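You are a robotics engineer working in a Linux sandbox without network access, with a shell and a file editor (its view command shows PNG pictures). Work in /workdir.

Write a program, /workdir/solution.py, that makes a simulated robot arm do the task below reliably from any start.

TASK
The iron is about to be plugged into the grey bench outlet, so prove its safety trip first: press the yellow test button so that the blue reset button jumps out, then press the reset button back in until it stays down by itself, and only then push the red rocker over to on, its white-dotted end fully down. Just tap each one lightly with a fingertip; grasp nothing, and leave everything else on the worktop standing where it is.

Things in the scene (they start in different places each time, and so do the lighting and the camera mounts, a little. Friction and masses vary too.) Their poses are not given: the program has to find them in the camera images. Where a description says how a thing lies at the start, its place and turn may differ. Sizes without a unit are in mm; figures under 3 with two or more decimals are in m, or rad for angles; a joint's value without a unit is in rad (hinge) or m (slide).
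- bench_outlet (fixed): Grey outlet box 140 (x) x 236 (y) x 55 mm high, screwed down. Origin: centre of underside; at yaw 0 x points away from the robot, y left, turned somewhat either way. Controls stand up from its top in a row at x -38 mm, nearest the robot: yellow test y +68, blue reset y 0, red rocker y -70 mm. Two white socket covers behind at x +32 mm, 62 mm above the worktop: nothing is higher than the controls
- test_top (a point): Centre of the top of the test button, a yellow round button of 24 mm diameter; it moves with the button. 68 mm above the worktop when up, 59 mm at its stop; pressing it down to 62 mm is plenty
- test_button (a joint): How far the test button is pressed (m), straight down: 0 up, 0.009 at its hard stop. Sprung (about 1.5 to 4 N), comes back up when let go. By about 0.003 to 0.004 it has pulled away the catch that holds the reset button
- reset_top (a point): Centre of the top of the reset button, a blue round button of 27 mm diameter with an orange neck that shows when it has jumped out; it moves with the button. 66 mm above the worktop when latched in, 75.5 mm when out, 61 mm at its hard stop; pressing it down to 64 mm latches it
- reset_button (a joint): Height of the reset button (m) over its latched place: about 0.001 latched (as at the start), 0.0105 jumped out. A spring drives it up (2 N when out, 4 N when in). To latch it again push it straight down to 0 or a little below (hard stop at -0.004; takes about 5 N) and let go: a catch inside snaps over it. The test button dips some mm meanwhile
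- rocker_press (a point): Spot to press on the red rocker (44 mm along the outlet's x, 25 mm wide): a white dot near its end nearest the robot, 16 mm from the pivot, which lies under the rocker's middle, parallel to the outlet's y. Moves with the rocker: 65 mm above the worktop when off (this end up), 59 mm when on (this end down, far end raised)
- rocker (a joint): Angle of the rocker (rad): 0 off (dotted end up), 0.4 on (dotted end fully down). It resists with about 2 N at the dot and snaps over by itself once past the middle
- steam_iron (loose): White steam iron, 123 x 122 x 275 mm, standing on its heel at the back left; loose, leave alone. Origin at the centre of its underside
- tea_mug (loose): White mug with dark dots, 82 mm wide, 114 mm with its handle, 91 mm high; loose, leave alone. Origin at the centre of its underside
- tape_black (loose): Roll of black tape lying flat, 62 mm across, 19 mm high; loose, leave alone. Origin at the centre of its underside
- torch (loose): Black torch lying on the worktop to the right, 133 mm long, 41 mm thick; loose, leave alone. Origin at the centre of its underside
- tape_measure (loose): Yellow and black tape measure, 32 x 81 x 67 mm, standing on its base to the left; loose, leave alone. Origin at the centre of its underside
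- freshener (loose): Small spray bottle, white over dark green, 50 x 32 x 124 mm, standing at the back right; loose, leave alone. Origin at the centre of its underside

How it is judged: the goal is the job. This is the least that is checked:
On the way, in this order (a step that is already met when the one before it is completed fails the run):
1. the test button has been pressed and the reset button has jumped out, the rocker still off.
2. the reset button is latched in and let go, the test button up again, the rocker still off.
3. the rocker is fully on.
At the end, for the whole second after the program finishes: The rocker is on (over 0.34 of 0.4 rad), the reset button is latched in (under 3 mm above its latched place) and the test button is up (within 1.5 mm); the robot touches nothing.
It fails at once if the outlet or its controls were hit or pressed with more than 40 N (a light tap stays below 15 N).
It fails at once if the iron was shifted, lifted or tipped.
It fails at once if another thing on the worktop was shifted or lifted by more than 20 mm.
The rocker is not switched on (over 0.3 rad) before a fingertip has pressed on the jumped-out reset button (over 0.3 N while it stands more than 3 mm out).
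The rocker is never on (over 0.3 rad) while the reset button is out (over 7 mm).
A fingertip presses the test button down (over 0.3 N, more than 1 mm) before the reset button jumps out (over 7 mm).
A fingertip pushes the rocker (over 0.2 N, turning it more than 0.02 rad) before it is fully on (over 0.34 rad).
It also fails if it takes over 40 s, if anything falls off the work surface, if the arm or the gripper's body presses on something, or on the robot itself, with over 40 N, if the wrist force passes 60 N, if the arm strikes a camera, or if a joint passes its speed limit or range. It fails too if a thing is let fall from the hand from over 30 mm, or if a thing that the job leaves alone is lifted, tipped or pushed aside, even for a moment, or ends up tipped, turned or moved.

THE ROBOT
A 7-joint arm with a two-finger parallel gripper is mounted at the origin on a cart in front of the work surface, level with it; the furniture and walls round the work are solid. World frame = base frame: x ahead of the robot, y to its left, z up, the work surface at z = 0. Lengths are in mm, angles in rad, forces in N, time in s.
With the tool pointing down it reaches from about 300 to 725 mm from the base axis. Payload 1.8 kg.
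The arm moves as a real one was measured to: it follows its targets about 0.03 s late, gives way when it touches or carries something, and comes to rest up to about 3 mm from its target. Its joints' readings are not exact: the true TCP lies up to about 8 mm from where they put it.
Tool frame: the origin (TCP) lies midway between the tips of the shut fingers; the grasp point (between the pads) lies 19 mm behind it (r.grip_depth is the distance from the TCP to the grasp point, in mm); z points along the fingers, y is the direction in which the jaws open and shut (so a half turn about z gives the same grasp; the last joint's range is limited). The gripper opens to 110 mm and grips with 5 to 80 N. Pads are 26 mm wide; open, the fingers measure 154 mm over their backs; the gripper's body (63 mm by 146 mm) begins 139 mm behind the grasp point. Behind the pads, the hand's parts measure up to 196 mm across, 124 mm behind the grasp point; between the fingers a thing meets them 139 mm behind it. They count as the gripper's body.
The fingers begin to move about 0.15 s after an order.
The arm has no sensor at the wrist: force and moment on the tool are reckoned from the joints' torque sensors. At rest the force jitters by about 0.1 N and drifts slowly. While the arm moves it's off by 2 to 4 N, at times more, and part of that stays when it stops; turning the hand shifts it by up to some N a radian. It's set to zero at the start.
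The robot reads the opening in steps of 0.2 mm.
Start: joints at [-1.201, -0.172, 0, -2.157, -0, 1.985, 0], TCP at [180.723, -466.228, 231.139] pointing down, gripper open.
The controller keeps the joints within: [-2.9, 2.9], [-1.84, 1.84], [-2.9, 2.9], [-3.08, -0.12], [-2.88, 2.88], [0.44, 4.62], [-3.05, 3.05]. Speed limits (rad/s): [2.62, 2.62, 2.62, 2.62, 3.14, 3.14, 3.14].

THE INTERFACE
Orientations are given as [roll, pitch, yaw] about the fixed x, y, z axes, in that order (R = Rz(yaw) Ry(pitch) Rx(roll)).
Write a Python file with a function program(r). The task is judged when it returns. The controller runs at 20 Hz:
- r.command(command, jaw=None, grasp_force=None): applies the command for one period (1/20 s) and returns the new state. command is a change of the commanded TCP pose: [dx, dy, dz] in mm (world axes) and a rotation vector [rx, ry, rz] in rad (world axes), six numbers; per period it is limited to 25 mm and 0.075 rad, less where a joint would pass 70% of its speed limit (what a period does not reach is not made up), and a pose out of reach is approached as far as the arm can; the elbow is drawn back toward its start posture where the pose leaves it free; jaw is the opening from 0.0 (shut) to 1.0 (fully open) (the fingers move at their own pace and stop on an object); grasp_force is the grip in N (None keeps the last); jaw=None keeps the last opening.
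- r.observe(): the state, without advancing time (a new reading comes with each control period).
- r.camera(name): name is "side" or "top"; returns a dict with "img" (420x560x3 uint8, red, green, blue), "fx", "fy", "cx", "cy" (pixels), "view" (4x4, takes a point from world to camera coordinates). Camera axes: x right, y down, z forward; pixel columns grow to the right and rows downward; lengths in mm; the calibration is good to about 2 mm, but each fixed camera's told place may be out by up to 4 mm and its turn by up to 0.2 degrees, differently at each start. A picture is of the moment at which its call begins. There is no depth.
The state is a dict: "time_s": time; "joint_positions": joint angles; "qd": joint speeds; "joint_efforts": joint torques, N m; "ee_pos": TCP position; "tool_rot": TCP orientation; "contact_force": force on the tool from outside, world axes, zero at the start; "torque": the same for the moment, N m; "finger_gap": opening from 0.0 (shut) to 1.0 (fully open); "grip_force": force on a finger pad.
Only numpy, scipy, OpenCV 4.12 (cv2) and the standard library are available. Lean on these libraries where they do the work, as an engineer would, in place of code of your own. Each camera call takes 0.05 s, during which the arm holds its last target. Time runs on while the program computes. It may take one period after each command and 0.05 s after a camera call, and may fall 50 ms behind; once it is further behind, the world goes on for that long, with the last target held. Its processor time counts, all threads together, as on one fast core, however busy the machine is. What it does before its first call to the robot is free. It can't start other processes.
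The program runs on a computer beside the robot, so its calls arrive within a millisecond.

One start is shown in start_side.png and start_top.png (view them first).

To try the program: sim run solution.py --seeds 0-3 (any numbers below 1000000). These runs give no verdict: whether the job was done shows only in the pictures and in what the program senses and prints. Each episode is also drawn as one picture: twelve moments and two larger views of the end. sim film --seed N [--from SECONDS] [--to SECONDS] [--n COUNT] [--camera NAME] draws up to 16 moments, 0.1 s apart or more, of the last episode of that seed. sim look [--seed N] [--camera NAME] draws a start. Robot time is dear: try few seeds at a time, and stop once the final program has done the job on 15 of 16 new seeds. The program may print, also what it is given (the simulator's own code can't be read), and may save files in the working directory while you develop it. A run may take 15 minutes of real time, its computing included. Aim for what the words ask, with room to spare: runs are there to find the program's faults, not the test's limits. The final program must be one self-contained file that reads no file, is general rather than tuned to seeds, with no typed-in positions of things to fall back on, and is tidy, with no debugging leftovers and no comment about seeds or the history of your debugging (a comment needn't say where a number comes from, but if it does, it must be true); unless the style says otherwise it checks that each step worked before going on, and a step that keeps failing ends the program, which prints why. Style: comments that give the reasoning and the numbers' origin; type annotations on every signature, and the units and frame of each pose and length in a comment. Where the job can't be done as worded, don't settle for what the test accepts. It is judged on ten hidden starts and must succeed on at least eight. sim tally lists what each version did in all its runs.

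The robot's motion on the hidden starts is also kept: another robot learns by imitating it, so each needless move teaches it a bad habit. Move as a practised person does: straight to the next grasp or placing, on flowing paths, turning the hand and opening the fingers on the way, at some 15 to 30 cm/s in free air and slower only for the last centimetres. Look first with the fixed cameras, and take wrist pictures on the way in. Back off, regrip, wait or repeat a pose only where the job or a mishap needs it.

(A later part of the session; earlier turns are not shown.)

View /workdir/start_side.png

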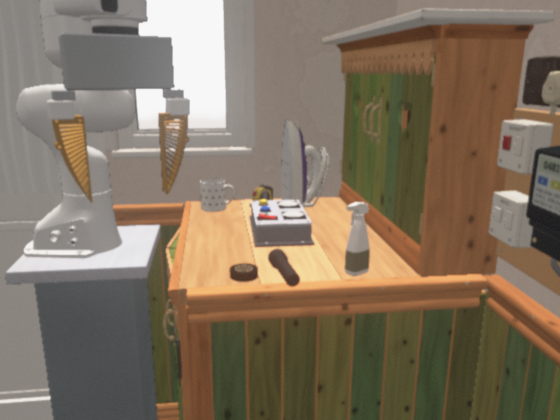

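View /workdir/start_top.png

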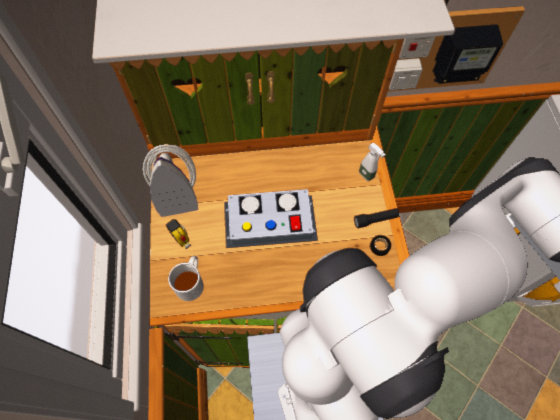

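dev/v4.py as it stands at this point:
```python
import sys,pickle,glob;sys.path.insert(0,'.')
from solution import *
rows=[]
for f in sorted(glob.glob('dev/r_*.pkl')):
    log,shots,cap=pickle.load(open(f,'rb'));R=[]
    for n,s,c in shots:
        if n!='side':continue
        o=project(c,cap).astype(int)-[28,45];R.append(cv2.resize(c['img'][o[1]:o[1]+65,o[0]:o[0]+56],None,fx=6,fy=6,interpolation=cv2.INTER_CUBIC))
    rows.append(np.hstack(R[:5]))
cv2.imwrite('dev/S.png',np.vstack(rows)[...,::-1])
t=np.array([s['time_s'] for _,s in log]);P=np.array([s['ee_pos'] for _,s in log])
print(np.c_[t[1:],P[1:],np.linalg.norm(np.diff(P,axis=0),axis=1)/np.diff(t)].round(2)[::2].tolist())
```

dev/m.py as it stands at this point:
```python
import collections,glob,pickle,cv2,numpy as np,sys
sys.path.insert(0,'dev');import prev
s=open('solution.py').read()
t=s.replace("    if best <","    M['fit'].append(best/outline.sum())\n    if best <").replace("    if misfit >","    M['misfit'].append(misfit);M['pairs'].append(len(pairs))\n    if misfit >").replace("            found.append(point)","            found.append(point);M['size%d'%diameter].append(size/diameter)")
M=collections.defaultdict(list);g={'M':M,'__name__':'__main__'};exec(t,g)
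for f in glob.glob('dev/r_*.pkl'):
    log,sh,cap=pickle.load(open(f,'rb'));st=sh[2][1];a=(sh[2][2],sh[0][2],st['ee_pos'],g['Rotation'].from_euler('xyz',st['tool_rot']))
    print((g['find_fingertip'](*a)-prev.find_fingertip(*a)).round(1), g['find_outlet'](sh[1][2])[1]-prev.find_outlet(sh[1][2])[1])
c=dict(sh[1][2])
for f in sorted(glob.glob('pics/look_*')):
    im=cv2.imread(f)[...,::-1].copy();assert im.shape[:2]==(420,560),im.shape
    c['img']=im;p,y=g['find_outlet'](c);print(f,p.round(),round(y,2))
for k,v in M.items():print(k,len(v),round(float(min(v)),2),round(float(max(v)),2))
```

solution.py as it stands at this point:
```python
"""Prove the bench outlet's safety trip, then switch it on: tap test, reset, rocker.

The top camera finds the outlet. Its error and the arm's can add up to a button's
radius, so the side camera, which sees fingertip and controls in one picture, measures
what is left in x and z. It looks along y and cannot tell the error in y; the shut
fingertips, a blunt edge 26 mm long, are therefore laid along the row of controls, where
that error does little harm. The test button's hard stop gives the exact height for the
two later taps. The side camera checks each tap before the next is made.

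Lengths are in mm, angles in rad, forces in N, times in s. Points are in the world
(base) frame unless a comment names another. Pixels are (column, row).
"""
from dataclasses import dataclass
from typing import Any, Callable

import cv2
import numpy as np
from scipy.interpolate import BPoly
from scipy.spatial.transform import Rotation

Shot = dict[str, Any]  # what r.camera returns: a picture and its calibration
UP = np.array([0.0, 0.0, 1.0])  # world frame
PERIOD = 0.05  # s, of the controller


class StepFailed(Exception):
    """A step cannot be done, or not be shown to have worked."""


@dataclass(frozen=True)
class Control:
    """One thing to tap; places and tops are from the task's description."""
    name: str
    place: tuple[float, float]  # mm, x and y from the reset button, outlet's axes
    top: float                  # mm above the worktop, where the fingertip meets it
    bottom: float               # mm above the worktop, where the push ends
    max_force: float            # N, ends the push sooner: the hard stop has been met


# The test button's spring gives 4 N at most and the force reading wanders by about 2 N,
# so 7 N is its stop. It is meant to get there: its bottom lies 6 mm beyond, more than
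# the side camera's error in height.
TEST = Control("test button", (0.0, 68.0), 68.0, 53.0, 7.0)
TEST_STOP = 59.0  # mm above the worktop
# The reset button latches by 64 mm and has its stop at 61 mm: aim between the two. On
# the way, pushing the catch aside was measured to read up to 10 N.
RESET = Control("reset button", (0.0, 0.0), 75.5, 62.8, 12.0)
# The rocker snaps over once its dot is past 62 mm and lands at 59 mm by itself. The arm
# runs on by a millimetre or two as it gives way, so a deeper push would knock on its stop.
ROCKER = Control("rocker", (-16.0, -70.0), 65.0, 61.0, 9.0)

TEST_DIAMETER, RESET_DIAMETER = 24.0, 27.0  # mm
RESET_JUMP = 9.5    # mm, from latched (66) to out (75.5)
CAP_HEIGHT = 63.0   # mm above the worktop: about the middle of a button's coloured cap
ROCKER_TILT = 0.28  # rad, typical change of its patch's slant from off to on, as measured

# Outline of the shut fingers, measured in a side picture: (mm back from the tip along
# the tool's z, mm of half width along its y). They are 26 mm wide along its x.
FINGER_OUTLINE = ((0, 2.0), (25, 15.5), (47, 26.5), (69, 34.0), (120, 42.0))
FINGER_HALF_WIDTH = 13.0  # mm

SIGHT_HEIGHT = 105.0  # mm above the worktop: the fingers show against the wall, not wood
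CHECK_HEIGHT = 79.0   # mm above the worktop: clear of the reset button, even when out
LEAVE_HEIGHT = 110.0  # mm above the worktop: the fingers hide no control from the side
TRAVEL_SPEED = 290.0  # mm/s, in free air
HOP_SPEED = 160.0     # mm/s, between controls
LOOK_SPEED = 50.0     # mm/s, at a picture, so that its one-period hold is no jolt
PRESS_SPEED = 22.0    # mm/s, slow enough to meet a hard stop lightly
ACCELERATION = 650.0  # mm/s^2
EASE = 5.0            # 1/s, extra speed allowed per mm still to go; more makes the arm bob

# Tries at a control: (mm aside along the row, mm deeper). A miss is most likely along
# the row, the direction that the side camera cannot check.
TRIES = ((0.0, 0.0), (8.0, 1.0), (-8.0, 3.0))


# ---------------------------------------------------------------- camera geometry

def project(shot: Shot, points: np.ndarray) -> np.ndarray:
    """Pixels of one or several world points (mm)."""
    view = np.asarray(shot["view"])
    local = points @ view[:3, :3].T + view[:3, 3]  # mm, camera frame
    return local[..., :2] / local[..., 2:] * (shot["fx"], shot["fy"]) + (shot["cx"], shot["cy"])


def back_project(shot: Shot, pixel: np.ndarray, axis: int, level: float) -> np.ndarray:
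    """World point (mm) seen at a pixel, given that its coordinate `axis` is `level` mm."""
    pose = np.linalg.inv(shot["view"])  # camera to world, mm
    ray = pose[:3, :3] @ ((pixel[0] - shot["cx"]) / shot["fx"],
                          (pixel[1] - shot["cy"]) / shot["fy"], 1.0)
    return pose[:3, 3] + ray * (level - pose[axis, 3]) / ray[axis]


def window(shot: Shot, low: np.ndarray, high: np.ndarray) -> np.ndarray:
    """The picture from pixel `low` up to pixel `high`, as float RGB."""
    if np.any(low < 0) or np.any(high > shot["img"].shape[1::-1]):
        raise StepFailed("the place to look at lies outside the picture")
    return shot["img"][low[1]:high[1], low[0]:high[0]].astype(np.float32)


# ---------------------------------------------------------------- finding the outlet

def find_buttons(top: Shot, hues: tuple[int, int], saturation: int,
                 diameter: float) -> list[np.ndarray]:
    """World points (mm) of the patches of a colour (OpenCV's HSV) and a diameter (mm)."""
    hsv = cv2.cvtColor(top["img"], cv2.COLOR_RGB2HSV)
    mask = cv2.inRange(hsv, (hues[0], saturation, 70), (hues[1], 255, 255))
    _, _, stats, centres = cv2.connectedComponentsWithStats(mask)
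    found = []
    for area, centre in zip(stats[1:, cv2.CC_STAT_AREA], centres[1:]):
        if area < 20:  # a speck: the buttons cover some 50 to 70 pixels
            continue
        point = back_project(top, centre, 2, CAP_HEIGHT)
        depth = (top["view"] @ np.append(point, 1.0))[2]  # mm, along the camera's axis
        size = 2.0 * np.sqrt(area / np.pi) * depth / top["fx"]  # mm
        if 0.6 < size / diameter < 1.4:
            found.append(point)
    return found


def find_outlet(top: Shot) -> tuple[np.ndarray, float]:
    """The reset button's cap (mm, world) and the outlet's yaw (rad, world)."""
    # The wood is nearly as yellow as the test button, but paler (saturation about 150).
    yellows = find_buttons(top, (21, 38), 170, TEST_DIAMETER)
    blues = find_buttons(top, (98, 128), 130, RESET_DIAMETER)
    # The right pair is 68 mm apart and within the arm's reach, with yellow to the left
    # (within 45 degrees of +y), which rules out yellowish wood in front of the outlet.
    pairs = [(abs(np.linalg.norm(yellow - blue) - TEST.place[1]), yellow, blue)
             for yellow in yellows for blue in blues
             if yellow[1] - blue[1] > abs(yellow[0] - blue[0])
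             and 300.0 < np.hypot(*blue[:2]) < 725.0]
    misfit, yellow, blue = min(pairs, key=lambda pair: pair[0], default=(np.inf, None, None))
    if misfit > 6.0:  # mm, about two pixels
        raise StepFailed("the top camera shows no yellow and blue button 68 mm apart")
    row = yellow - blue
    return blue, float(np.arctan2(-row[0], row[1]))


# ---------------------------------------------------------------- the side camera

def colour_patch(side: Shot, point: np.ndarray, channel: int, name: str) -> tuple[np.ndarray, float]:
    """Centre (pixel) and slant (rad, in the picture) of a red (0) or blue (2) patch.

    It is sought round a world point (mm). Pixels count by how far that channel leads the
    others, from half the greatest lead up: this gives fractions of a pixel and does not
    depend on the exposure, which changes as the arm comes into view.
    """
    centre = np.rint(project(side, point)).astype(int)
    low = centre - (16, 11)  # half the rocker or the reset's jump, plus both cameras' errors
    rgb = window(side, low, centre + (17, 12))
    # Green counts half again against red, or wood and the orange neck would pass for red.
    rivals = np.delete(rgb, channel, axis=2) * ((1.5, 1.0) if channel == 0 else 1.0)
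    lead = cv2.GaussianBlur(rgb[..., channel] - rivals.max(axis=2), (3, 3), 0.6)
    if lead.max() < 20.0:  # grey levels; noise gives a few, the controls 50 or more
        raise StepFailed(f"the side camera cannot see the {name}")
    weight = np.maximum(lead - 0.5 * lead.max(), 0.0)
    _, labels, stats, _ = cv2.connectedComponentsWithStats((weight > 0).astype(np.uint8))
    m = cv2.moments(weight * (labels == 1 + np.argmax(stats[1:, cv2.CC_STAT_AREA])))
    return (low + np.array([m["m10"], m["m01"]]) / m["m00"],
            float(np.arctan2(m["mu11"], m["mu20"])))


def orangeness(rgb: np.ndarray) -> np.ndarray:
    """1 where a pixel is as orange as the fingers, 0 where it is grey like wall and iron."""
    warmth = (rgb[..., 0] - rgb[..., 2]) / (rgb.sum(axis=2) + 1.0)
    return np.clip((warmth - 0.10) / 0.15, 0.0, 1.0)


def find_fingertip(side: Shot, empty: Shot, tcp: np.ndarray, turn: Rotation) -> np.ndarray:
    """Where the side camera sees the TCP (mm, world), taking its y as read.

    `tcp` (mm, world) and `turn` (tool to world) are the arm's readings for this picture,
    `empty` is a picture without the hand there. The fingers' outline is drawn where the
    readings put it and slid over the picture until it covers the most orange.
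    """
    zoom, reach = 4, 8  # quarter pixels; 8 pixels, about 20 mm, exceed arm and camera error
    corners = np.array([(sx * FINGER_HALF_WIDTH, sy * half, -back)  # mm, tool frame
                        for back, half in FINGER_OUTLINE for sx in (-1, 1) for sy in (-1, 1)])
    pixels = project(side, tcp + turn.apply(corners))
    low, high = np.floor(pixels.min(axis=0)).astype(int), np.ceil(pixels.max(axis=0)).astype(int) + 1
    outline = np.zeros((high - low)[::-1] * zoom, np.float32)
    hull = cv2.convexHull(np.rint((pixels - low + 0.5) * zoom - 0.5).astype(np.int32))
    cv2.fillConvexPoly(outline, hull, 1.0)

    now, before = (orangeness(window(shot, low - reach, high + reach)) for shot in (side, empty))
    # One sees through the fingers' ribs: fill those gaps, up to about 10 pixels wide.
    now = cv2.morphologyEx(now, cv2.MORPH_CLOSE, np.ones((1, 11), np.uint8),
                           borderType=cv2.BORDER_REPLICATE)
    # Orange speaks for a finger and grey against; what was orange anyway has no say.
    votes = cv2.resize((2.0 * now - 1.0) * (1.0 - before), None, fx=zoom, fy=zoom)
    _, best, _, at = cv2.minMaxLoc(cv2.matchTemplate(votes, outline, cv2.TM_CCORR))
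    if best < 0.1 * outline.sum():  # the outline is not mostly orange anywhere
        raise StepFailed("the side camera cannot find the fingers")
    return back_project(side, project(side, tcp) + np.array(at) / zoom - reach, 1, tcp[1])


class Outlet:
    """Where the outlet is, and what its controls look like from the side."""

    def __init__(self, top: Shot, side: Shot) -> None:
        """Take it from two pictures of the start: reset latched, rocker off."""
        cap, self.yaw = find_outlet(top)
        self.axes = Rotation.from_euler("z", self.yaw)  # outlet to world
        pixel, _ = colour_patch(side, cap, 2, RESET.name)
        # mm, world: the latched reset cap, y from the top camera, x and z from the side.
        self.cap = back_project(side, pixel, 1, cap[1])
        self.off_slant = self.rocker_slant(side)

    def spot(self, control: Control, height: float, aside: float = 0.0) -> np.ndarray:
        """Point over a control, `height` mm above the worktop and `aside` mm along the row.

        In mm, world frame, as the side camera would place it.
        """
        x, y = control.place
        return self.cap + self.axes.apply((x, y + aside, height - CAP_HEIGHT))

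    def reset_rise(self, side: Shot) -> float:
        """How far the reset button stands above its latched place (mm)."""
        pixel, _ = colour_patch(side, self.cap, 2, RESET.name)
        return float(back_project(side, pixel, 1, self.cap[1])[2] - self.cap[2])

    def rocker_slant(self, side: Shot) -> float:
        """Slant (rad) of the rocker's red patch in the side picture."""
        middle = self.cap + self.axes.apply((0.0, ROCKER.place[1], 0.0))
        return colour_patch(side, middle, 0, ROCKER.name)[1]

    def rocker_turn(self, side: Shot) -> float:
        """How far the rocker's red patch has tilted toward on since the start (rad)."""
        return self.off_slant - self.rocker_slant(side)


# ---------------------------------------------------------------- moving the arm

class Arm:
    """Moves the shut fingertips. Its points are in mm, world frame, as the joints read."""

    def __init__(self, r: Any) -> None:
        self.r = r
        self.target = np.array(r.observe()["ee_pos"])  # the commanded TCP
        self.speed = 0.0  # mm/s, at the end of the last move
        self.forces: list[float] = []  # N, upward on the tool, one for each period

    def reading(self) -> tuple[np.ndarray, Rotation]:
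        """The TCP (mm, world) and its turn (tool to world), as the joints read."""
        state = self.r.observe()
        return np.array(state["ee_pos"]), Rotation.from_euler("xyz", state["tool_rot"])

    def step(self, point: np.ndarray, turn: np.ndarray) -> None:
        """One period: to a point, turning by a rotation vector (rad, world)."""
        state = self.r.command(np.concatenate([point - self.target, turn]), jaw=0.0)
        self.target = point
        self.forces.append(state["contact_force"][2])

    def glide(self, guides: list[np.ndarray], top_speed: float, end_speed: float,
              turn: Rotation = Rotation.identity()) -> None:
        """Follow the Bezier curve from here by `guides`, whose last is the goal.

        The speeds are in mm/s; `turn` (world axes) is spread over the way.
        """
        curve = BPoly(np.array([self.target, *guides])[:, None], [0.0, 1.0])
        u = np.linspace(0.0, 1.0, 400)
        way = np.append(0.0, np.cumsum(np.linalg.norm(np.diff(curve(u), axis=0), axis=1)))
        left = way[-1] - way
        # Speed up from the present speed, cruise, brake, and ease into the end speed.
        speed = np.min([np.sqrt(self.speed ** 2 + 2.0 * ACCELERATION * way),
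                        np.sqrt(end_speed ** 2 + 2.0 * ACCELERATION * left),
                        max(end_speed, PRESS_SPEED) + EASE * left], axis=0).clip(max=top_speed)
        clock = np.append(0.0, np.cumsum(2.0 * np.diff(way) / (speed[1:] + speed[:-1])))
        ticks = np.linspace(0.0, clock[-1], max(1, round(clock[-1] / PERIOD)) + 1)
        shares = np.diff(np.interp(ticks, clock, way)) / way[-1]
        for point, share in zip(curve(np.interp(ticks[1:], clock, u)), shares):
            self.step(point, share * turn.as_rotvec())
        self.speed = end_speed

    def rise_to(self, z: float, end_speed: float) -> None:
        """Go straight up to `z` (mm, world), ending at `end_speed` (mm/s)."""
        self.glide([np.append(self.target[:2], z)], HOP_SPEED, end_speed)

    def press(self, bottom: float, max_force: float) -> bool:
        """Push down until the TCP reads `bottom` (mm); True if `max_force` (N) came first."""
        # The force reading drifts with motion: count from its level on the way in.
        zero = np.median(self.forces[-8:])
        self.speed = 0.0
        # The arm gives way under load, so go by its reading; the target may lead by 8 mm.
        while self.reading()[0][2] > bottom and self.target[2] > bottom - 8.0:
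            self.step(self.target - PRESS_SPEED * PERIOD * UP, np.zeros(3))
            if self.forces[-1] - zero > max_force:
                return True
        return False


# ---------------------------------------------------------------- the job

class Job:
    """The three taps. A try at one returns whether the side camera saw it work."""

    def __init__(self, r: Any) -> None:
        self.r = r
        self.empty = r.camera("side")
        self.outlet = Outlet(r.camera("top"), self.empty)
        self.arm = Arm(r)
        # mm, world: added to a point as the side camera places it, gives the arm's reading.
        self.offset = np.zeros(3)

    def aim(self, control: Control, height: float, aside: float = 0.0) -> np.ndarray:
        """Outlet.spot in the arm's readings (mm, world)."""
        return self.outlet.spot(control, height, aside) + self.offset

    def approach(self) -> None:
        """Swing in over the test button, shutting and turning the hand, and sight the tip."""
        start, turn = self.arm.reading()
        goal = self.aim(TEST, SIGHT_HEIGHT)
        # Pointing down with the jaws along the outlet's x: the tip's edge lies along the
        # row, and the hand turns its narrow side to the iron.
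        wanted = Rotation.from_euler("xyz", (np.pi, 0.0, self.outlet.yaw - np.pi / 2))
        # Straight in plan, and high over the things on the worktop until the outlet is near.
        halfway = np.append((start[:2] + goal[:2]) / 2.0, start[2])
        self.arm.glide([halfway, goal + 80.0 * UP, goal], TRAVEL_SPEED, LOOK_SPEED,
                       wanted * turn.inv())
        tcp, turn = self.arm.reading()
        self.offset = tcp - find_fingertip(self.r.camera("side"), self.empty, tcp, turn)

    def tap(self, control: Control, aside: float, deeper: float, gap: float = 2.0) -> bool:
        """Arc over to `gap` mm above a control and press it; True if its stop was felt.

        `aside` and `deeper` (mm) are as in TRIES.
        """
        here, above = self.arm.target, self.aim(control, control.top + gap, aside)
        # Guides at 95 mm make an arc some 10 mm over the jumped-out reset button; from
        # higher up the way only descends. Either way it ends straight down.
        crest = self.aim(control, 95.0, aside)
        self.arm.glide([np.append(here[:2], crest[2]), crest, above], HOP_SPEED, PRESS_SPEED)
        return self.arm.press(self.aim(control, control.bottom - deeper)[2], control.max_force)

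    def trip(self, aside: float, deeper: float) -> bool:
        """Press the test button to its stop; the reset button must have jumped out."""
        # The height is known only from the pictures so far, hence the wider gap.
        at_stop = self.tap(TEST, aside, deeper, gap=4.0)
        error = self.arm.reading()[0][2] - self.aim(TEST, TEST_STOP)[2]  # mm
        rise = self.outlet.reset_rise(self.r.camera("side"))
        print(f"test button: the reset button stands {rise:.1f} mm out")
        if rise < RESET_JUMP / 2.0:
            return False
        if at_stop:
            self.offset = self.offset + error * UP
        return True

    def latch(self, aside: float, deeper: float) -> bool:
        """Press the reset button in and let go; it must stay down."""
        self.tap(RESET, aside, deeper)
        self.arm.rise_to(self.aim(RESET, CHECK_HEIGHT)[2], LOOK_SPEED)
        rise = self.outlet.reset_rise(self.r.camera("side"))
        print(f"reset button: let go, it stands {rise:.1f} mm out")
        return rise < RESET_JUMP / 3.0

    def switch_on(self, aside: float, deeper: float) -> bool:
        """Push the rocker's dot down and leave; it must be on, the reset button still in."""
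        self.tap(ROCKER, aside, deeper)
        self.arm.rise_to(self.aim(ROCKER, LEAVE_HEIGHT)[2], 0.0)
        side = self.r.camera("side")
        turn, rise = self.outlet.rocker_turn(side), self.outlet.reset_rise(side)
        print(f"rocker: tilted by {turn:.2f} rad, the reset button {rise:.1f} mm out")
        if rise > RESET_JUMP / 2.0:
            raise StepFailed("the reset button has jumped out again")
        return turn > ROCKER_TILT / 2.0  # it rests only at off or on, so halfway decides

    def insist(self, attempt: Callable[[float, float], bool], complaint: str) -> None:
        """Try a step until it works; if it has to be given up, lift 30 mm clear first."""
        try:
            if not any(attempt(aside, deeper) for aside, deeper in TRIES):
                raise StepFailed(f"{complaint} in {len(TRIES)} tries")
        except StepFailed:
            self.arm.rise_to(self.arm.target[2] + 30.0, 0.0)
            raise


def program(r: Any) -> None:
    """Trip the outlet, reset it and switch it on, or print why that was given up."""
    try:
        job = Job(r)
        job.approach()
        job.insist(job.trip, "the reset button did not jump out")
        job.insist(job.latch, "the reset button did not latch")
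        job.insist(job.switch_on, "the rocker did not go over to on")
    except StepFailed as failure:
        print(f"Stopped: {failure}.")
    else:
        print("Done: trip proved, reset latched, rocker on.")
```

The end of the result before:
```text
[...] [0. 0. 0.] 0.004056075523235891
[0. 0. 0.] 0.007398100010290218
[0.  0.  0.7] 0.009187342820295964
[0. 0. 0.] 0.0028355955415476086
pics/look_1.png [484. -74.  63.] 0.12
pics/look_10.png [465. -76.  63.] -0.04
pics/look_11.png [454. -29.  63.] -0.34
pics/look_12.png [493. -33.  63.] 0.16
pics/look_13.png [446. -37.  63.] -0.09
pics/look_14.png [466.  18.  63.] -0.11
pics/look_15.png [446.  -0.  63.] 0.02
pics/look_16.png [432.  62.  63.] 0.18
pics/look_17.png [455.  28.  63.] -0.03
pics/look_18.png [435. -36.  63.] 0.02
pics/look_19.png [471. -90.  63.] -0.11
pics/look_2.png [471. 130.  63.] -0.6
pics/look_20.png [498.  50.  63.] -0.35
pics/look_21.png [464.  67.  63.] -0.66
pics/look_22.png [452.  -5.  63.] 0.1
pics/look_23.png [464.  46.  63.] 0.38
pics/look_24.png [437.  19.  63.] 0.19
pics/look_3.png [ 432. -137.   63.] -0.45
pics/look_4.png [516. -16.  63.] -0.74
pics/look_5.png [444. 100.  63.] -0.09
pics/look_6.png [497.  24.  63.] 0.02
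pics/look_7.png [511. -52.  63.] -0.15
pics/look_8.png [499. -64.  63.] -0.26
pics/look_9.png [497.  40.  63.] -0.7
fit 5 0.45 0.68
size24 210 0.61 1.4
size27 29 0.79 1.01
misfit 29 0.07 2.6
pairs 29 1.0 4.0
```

```bash
cd /workdir; cat > dev/v5.py <<'E'
import cv2,numpy as np
T=[]
for i in (2,21,4,9,3,23):
    im=cv2.imread(f'pics/look_{i}.png');hsv=cv2.cvtColor(im,cv2.COLOR_BGR2HSV);m=cv2.inRange(hsv,(21,170,70),(38,255,255))
    o=im.copy();o[m>0]=(255,0,255)
    T.append(np.vstack([cv2.resize(x[160:260,190:350],None,fx=3,fy=3,interpolation=cv2.INTER_NEAREST) for x in (im,o)]))
cv2.imwrite('dev/T.png',np.vstack([np.hstack(T[:3]),np.hstack(T[3:])]))
E
python3 dev/v5.py
```

View /workdir/dev/T.png

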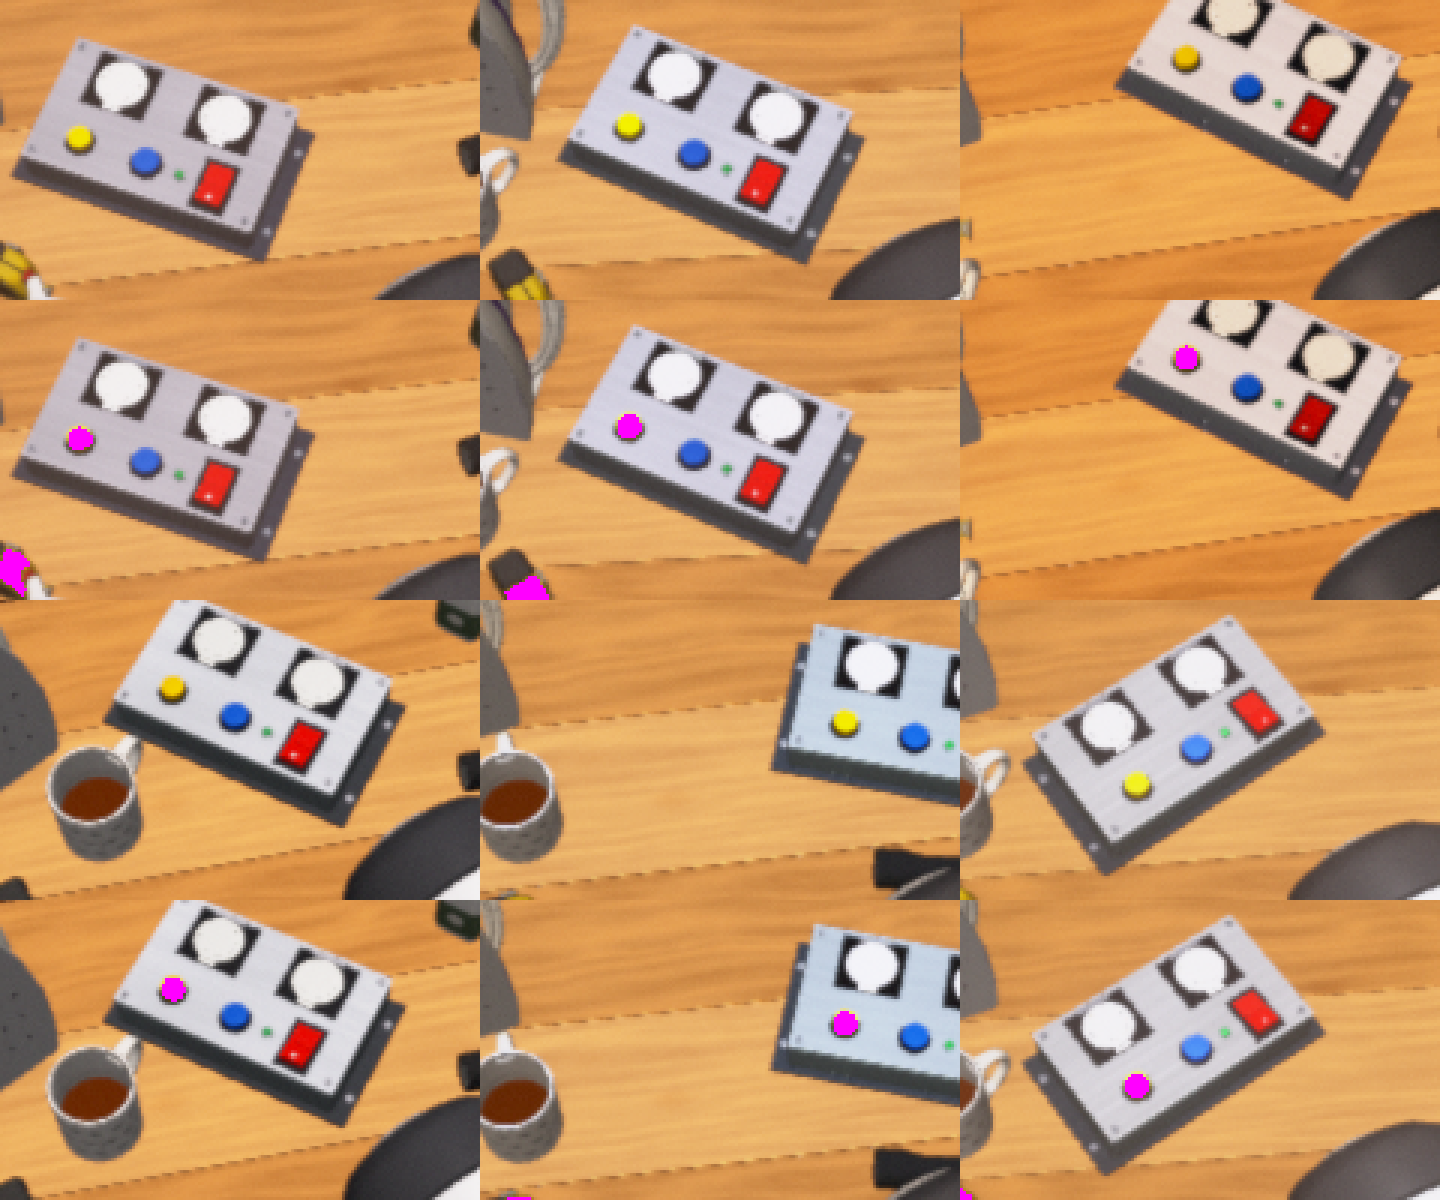

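```bash
cd /workdir; for i in $(seq 20 43); do sim look --seed $i --camera side; done >/dev/null; python3 - <<'E'
import cv2,numpy as np
T=[]
for i in range(25,49):
    im=cv2.resize(cv2.imread(f'pics/look_{i}.png')[150:270,210:370],None,fx=2,fy=2,interpolation=cv2.INTER_CUBIC);cv2.putText(im,str(i-5),(2,15),0,.5,(0,255,255));T.append(im)
cv2.imwrite('dev/S.png',np.vstack([np.hstack(T[i:i+6]) for i in range(0,24,6)]))
E
```

View /workdir/dev/S.png

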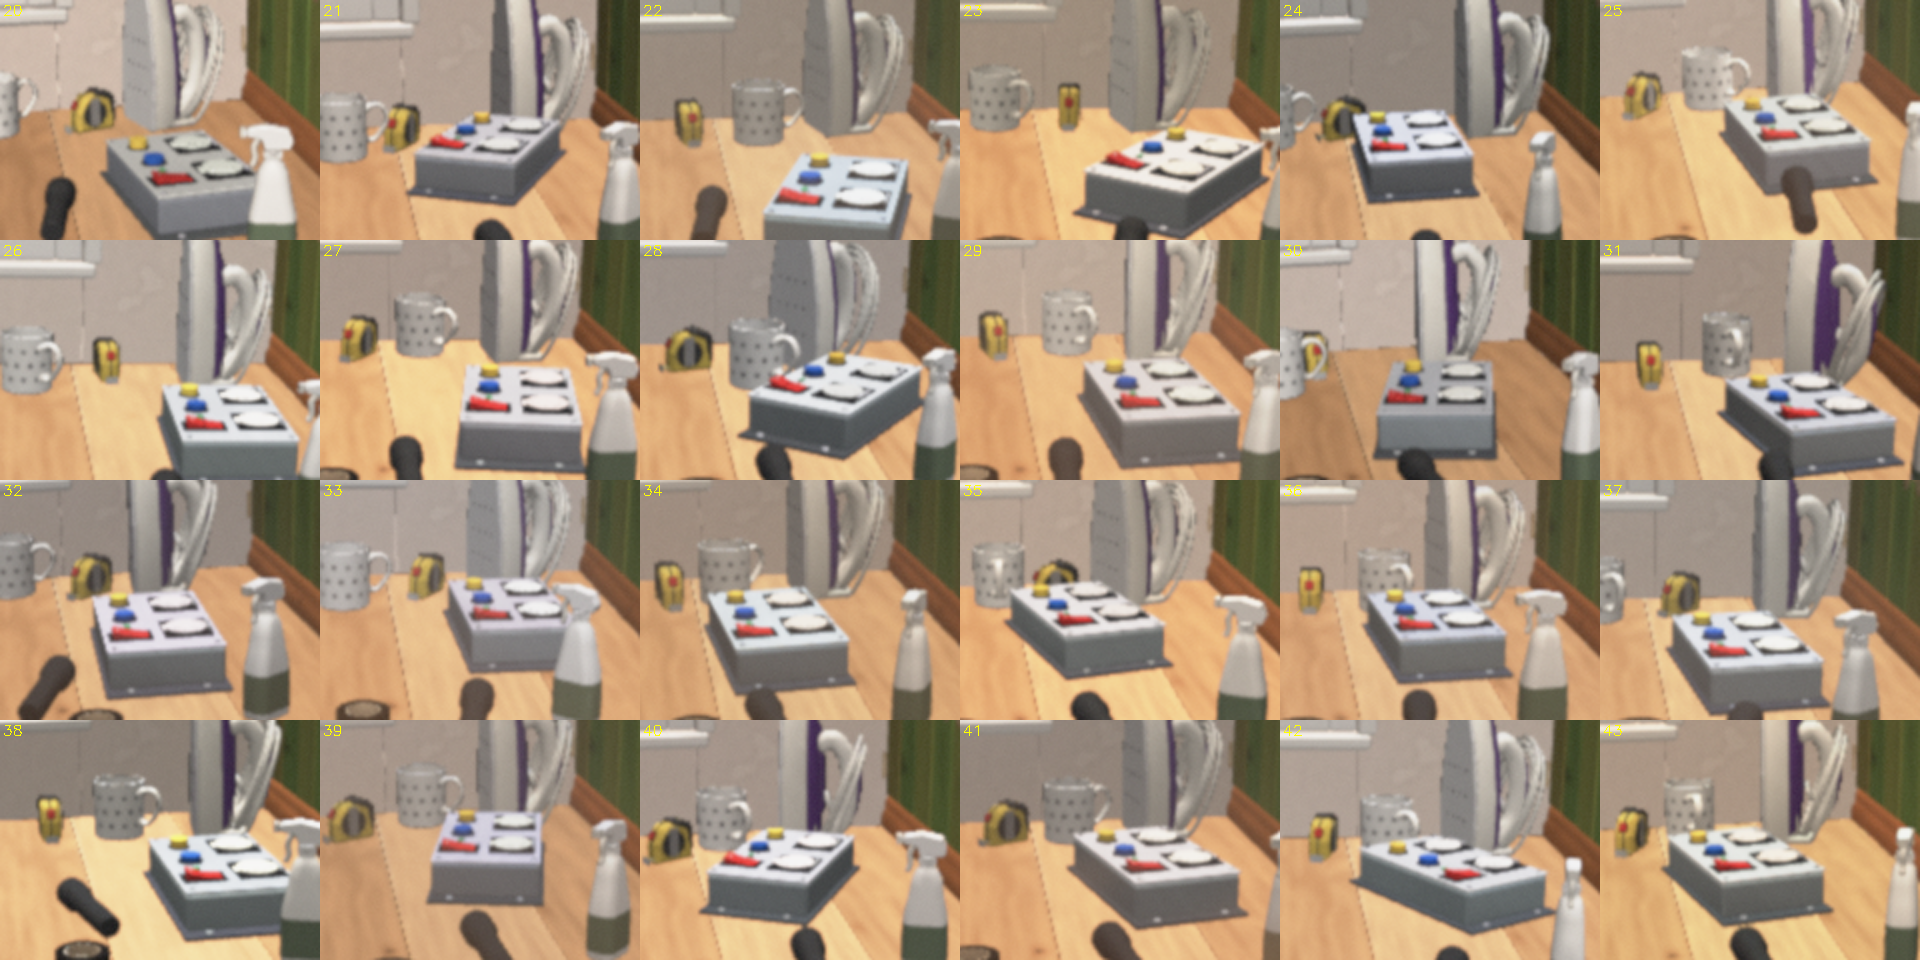

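```bash
cd /workdir; python3 - <<'E'
s=open('solution.py').read()
def rep(a,b):
    global s
    assert a in s,a
    s=s.replace(a,b)
rep('''fingertips, a blunt edge 26 mm long, are therefore laid along the row of controls, where
that error does little harm. The test button's hard stop gives the exact height for the
two later taps. The side camera checks each tap before the next is made.''','''fingertips, a blunt edge 26 mm long, are therefore laid roughly along y, so that this
error does little harm. The test button's hard stop gives the exact height for the two
later taps. The side camera checks each tap before the next is made.''')
rep('''    max_force: float            # N, ends the push sooner: the hard stop has been met
''','''    max_force: float            # N, ends the push sooner: the hard stop has been met
    follow: float               # share of the outlet's yaw that the hand takes on there
''')
rep('''# The test button's spring gives''','''# At the test button the hand keeps its narrow side to the iron; at the rocker the tip's
# edge has to be parallel to the pivot. It turns half of the way on each hop between.
#
# The test button's spring gives''')
rep("53.0, 7.0)","53.0, 7.0, 0.0)");rep("62.8, 12.0)","62.8, 12.0, 0.5)");rep("61.0, 9.0)","61.0, 9.0, 1.0)")
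rep('''# Tries at a control: (mm aside along the row, mm deeper). A miss is most likely along
# the row, the direction that the side camera cannot check.''','''# Tries at a control: (mm aside along the world's y, mm deeper). A miss is most likely
# along y, the direction that the side camera cannot check.''')
rep('''    # The right pair is 68 mm apart and within the arm's reach, with yellow to the left
    # (within 45 degrees of +y), which rules out yellowish wood in front of the outlet.
''','''    # The right pair is 68 mm apart, yellow on the left, and within the arm's reach.
''')
rep('''             if yellow[1] - blue[1] > abs(yellow[0] - blue[0])
             and 300.0 < np.hypot(*blue[:2]) < 725.0]''','''             if yellow[1] > blue[1] and 300.0 < np.hypot(*blue[:2]) < 725.0]''')
rep('''    def spot(self, control: Control, height: float, aside: float = 0.0) -> np.ndarray:
        """Point over a control, `height` mm above the worktop and `aside` mm along the row.

        In mm, world frame, as the side camera would place it.
        """
        x, y = control.place
        return self.cap + self.axes.apply((x, y + aside, height - CAP_HEIGHT))
''','''    def spot(self, control: Control, height: float) -> np.ndarray:
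        """Point over a control, `height` mm above the worktop (mm, world, side camera's)."""
        return self.cap + self.axes.apply((*control.place, height - CAP_HEIGHT))

    def hand_turn(self, control: Control) -> Rotation:
        """The hand at a control (tool to world): pointing down, the jaws across the row."""
        return Rotation.from_euler("xyz", (np.pi, 0.0, control.follow * self.yaw - np.pi / 2))
''')
rep('''        self.target = np.array(r.observe()["ee_pos"])  # the commanded TCP
''','''        self.target, self.turn = self.reading()  # the commanded TCP and its turn
''')
rep('''    def step(self, point: np.ndarray, turn: np.ndarray) -> None:
        """One period: to a point, turning by a rotation vector (rad, world)."""
        state = self.r.command(np.concatenate([point - self.target, turn]), jaw=0.0)
''','''    def step(self, point: np.ndarray, twist: np.ndarray) -> None:
        """One period: to a point (mm, world), turning by a rotation vector (rad, world)."""
        state = self.r.command(np.concatenate([point - self.target, twist]), jaw=0.0)
''')
rep('''    def glide(self, guides: list[np.ndarray], top_speed: float, end_speed: float,
              turn: Rotation = Rotation.identity()) -> None:
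        """Follow the Bezier curve from here by `guides`, whose last is the goal.

        The speeds are in mm/s; `turn` (world axes) is spread over the way.
''','''    def glide(self, guides: list[np.ndarray], turn: Rotation,
              top_speed: float, end_speed: float) -> None:
        """Follow the Bezier curve from here by `guides` (mm, world), the last the goal.

        The hand comes round to `turn` (tool to world) on the way. Speeds are in mm/s.
''')
rep('''        for point, share in zip(curve(np.interp(ticks[1:], clock, u)), shares):
            self.step(point, share * turn.as_rotvec())
        self.speed = end_speed
''','''        twist = (turn * self.turn.inv()).as_rotvec()  # rad, world
        for point, share in zip(curve(np.interp(ticks[1:], clock, u)), shares):
            self.step(point, share * twist)
        self.turn, self.speed = turn, end_speed
''')
rep("z)], HOP_SPEED, end_speed)","z)], self.turn, HOP_SPEED, end_speed)")
rep('''        """Outlet.spot in the arm's readings (mm, world)."""
        return self.outlet.spot(control, height, aside) + self.offset''','''        """Outlet.spot in the arm's readings (mm, world), moved `aside` mm along y."""
        return self.outlet.spot(control, height) + self.offset + (0.0, aside, 0.0)''')
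rep('''        start, turn = self.arm.reading()
        goal = self.aim(TEST, SIGHT_HEIGHT)
        # Pointing down with the jaws along the outlet's x: the tip's edge lies along the
        # row, and the hand turns its narrow side to the iron.
        wanted = Rotation.from_euler("xyz", (np.pi, 0.0, self.outlet.yaw - np.pi / 2))
''','''        start, goal = self.arm.target, self.aim(TEST, SIGHT_HEIGHT)
''')
rep('''goal], TRAVEL_SPEED, LOOK_SPEED,
                       wanted * turn.inv())''','''goal], self.outlet.hand_turn(TEST),
                       TRAVEL_SPEED, LOOK_SPEED)''')
rep('''crest, above], HOP_SPEED, PRESS_SPEED)''','''crest, above],
                       self.outlet.hand_turn(control), HOP_SPEED, PRESS_SPEED)''')
rep("pointing down, the jaws across the row.","pointing down, the jaws roughly along x.")
rep("the controls 50 or more","the controls several tens")
rep('''        # Guides at 95 mm make an arc some 10 mm over the jumped-out reset button; from
        # higher up the way only descends. Either way it ends straight down.''','''        # Guides at 95 mm make an arc that crests some 10 mm above the jumped-out reset
        # button; from higher up the way only descends. Either way it ends straight down.''')
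open('solution.py','w').write(s)
E
rm dev/r_*; cat solution.py dev/wrap.txt > dev/logged.py; for s in 21 23 28 41 42; do sim run dev/logged.py --seeds $s; done; python3 dev/v4.py >/dev/null; sed -i "s#pics/look_\*#pics/none#" dev/m.py; python3 dev/m.py
```

View /workdir/dev/S.png

```text
seed 21: ran (9.85 s)
  peaks (forces smoothed over 0.04 s; joint_speed as a share of its limit): {'wrist_N': 8.28, 'joint_speed': 0.36}
  printed:
      cap [481.1 147.   59.4] yaw -0.49 offset [-3.   0.  -2.1]
      press t=3.80 bottom 47.2 zero 0.8 stop True xyerr [ 0.5 -1.9]
       z  19.4  18.8  17.9  17.1  16.6  16.2  15.5  14.4  12.8  11.0   9.5   8.4   7.9
       F   0.7   0.4  -0.6   3.3   4.8   5.1   5.5   3.6   3.3   3.1   3.5   4.4   9.7
    test button: the reset button stands 10.2 mm out
      offset [-3.   0.  -0.2]
      press t=5.40 bottom 59.0 zero 0.9 stop False xyerr [ 0.  -1.4]
       z  15.6  14.6  13.5  12.5  11.8  11.2  10.5   9.6   9.0   8.5   7.8   7.0   5.9   4.4   2.6   0.9  -0.5
       F   0.3   0.7  -0.4   2.3   2.5   2.4   2.9   5.1   6.2   5.7   6.7   7.1   8.4   4.7   5.4   6.0   5.0
    reset button: let go, it stands -0.0 mm out
      offset [-3.   0.  -0.2]
      press t=7.40 bottom 57.2 zero 0.5 stop False xyerr [-0.2 -1. ]
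       z   6.7   5.7   5.1   5.0   4.8   4.2   2.9   1.0  -1.2
       F   0.7   0.7   5.2   5.3   6.8   5.7   5.3   3.0   2.6
    rocker: tilted by 0.26 rad, the reset button 0.0 mm out
      offset [-3.   0.  -0.2]
    Done: trip proved, reset latched, rocker on.
seed 21 drawn, picture: /workdir/pics/film_18_21.png
1 run
seed 23: ran (9.65 s)
  peaks (forces smoothed over 0.04 s; joint_speed as a share of its limit): {'wrist_N': 12.8, 'joint_speed': 0.29}
  printed:
      cap [518.1 -15.7  63. ] yaw -0.67 offset [ 0.8  0.  -2.7]
      press t=3.40 bottom 50.3 zero 1.0 stop True xyerr [ 0.1 -2. ]
       z  19.6  18.9  18.0  16.7  15.4  14.1  13.5  13.2  12.9  12.3  11.3   9.7   7.8   6.1   5.0   4.6
       F   0.9   1.1   0.9   0.8   0.4   2.6   4.1   3.9   3.7   4.0   1.7   3.0   2.4   4.2   4.9   8.9
    test button: the reset button stands 10.0 mm out
      offset [ 0.8  0.  -4.2]
      press t=5.15 bottom 58.6 zero 0.5 stop False xyerr [-0.1 -1.4]
       z  15.6  14.5  13.4  12.5  11.9  11.3  10.5   9.6   9.0   8.5   7.9   7.0   5.9   4.4   2.6   0.8  -0.6
       F   1.4   0.7   1.2   2.9   3.6   2.7   2.8   6.3   6.5   6.7   7.4   7.3   8.1   5.8   4.5   3.9   5.2
    reset button: let go, it stands 0.0 mm out
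      offset [ 0.8  0.  -4.2]
      press t=7.15 bottom 56.8 zero 0.1 stop False xyerr [-0.2 -0.9]
       z   6.6   5.6   4.7   4.0   3.9   3.8   3.4   2.8   1.5  -0.7
       F   1.7   0.4   1.5   5.4   6.0   6.9   8.5   7.8   4.8   1.5
    rocker: tilted by 0.27 rad, the reset button -0.0 mm out
      offset [ 0.8  0.  -4.2]
    Done: trip proved, reset latched, rocker on.
seed 23 drawn, picture: /workdir/pics/film_19_23.png
1 run
seed 28: ran (9.55 s)
  peaks (forces smoothed over 0.04 s; joint_speed as a share of its limit): {'wrist_N': 8.09, 'joint_speed': 0.31}
  printed:
      cap [514.8  45.7  56.6] yaw -0.66 offset [-2.1 -0.   0. ]
      press t=3.55 bottom 46.7 zero 1.6 stop True xyerr [ 0.3 -1.7]
       z  19.5  18.8  18.0  17.4  17.0  16.5  15.7  14.4  12.6  10.8   9.4   8.5
       F   0.8   0.5   2.4   4.4   4.7   4.6   4.3   2.7   2.2   3.0   2.9   8.1
    test button: the reset button stands 10.7 mm out
      offset [-2.1 -0.   2.6]
      press t=5.10 bottom 59.0 zero 0.2 stop False xyerr [-0.  -1.4]
       z  15.5  14.6  13.5  12.4  11.7  11.2  10.5   9.6   8.9   8.4   7.8   7.0   5.9   4.5   2.7   0.9  -0.5
       F   1.6   2.4   1.8   4.9   5.2   5.5   5.4   7.8   8.7   9.4   9.3   9.7   9.5   7.3   7.6   5.7   6.4
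    reset button: let go, it stands 0.0 mm out
      offset [-2.1 -0.   2.6]
      press t=7.10 bottom 57.2 zero 1.5 stop False xyerr [-0.3 -0.9]
       z   6.7   5.7   4.9   4.7   4.6   4.2   3.2   1.6  -0.6
       F   1.5   1.9   6.9   6.9   7.2   7.5   5.1   2.9   1.0
    rocker: tilted by 0.30 rad, the reset button 0.0 mm out
      offset [-2.1 -0.   2.6]
    Done: trip proved, reset latched, rocker on.
seed 28 drawn, picture: /workdir/pics/film_20_28.png
1 run
seed 41: ran (9.45 s)
  peaks (forces smoothed over 0.04 s; joint_speed as a share of its limit): {'wrist_N': 9.2, 'joint_speed': 0.3}
  printed:
      cap [493.8  12.   63.3] yaw 0.21 offset [-2.7  0.  -5.5]
      press t=3.35 bottom 47.8 zero 0.0 stop True xyerr [-0.1 -0.7]
       z  20.1  19.6  18.5  17.1  16.0  15.3  14.8  14.1  12.8  11.2   9.7   8.5   7.6   7.4
       F   0.3   1.2   1.8   2.8   5.4   5.5   5.3   2.8   4.2   3.9   3.5   4.0   5.9   9.2
    test button: the reset button stands 10.1 mm out
      offset [-2.7  0.  -4.1]
      press t=5.00 bottom 59.0 zero 0.5 stop False xyerr [-0.1 -0.4]
       z  15.2  14.2  13.3  12.6  12.1  11.5  10.6   9.5   8.8   8.2   7.6   6.9   5.9   4.4   2.6   0.9  -0.6
       F   1.3   1.9   0.6   2.1   1.8   1.8   1.5   6.2   7.4   8.0   8.9   8.4   9.2   5.9   5.4   4.5   5.2
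    reset button: let go, it stands 0.1 mm out
      offset [-2.7  0.  -4.1]
      press t=7.00 bottom 57.2 zero 0.4 stop False xyerr [-0.5 -0.9]
       z   6.3   5.9   5.7   5.3   4.8   3.9   2.4   0.4  -1.7
       F   0.5   2.7   4.0   5.0   5.4   4.4   4.0   3.3   0.4
    rocker: tilted by 0.32 rad, the reset button 0.1 mm out
      offset [-2.7  0.  -4.1]
    Done: trip proved, reset latched, rocker on.
seed 41 drawn, picture: /workdir/pics/film_21_41.png
1 run
seed 42: ran (9.6 s)
  peaks (forces smoothed over 0.04 s; joint_speed as a share of its limit): {'wrist_N': 8.32, 'joint_speed': 0.29}
  printed:
      cap [484.6  59.9  67.1] yaw 0.53 offset [-5.3 -0.  -9.1]
      press t=3.50 bottom 48.0 zero 1.1 stop True xyerr [ 0.  -0.9]
       z  20.6  19.5  18.1  16.6  15.8  15.4  15.0  14.4  13.0  11.3   9.7   8.4   7.4   7.3
       F   1.2   2.3   0.5   3.3   3.7   4.3   3.9   2.5   1.1   1.1   1.3   3.1   5.7   8.0
    test button: the reset button stands 10.2 mm out
      offset [-5.3 -0.  -7.8]
      press t=5.15 bottom 59.1 zero 0.4 stop False xyerr [-0.2 -0.5]
       z  15.4  14.4  13.4  12.5  11.9  11.3  10.5   9.5   8.8   8.2   7.6   6.8   5.8   4.3   2.5   0.8  -0.6
       F  -1.1  -0.8   0.2   3.5   3.0   3.5   2.9   3.8   4.7   5.8   5.3   5.7   6.8   5.2   5.9   5.2   4.4
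    reset button: let go, it stands 0.2 mm out
      offset [-5.3 -0.  -7.8]
      press t=7.15 bottom 57.3 zero 0.5 stop False xyerr [-0.9 -0.9]
       z   6.7   5.9   5.2   4.8   4.5   4.0   2.8   1.0  -1.2
       F   1.6   2.3   3.7   5.6   6.4   6.1   6.3   3.0  -0.0
    rocker: tilted by 0.31 rad, the reset button 0.2 mm out
      offset [-5.3 -0.  -7.8]
    Done: trip proved, reset latched, rocker on.
seed 42 drawn, picture: /workdir/pics/film_22_42.png
1 run
[0. 0. 0.] 0.007186591294628397
[0. 0. 0.] 0.001529791665019209
[0. 0. 0.] -0.0037645875579715993
Traceback (most recent call last):
  File "/workdir/dev/m.py", line 8, in <module>
    print((g['find_fingertip'](*a)-prev.find_fingertip(*a)).round(1), g['find_outlet'](sh[1][2])[1]-prev.find_outlet(sh[1][2])[1])
                                                                                                    ~~~~~~~~~~~~~~~~^^^^^^^^^^
  File "/workdir/dev/prev.py", line 131, in find_outlet
    raise StepFailed("the top camera shows no yellow and blue button 68 mm apart")
prev.StepFailed: the top camera shows no yellow and blue button 68 mm apart
```

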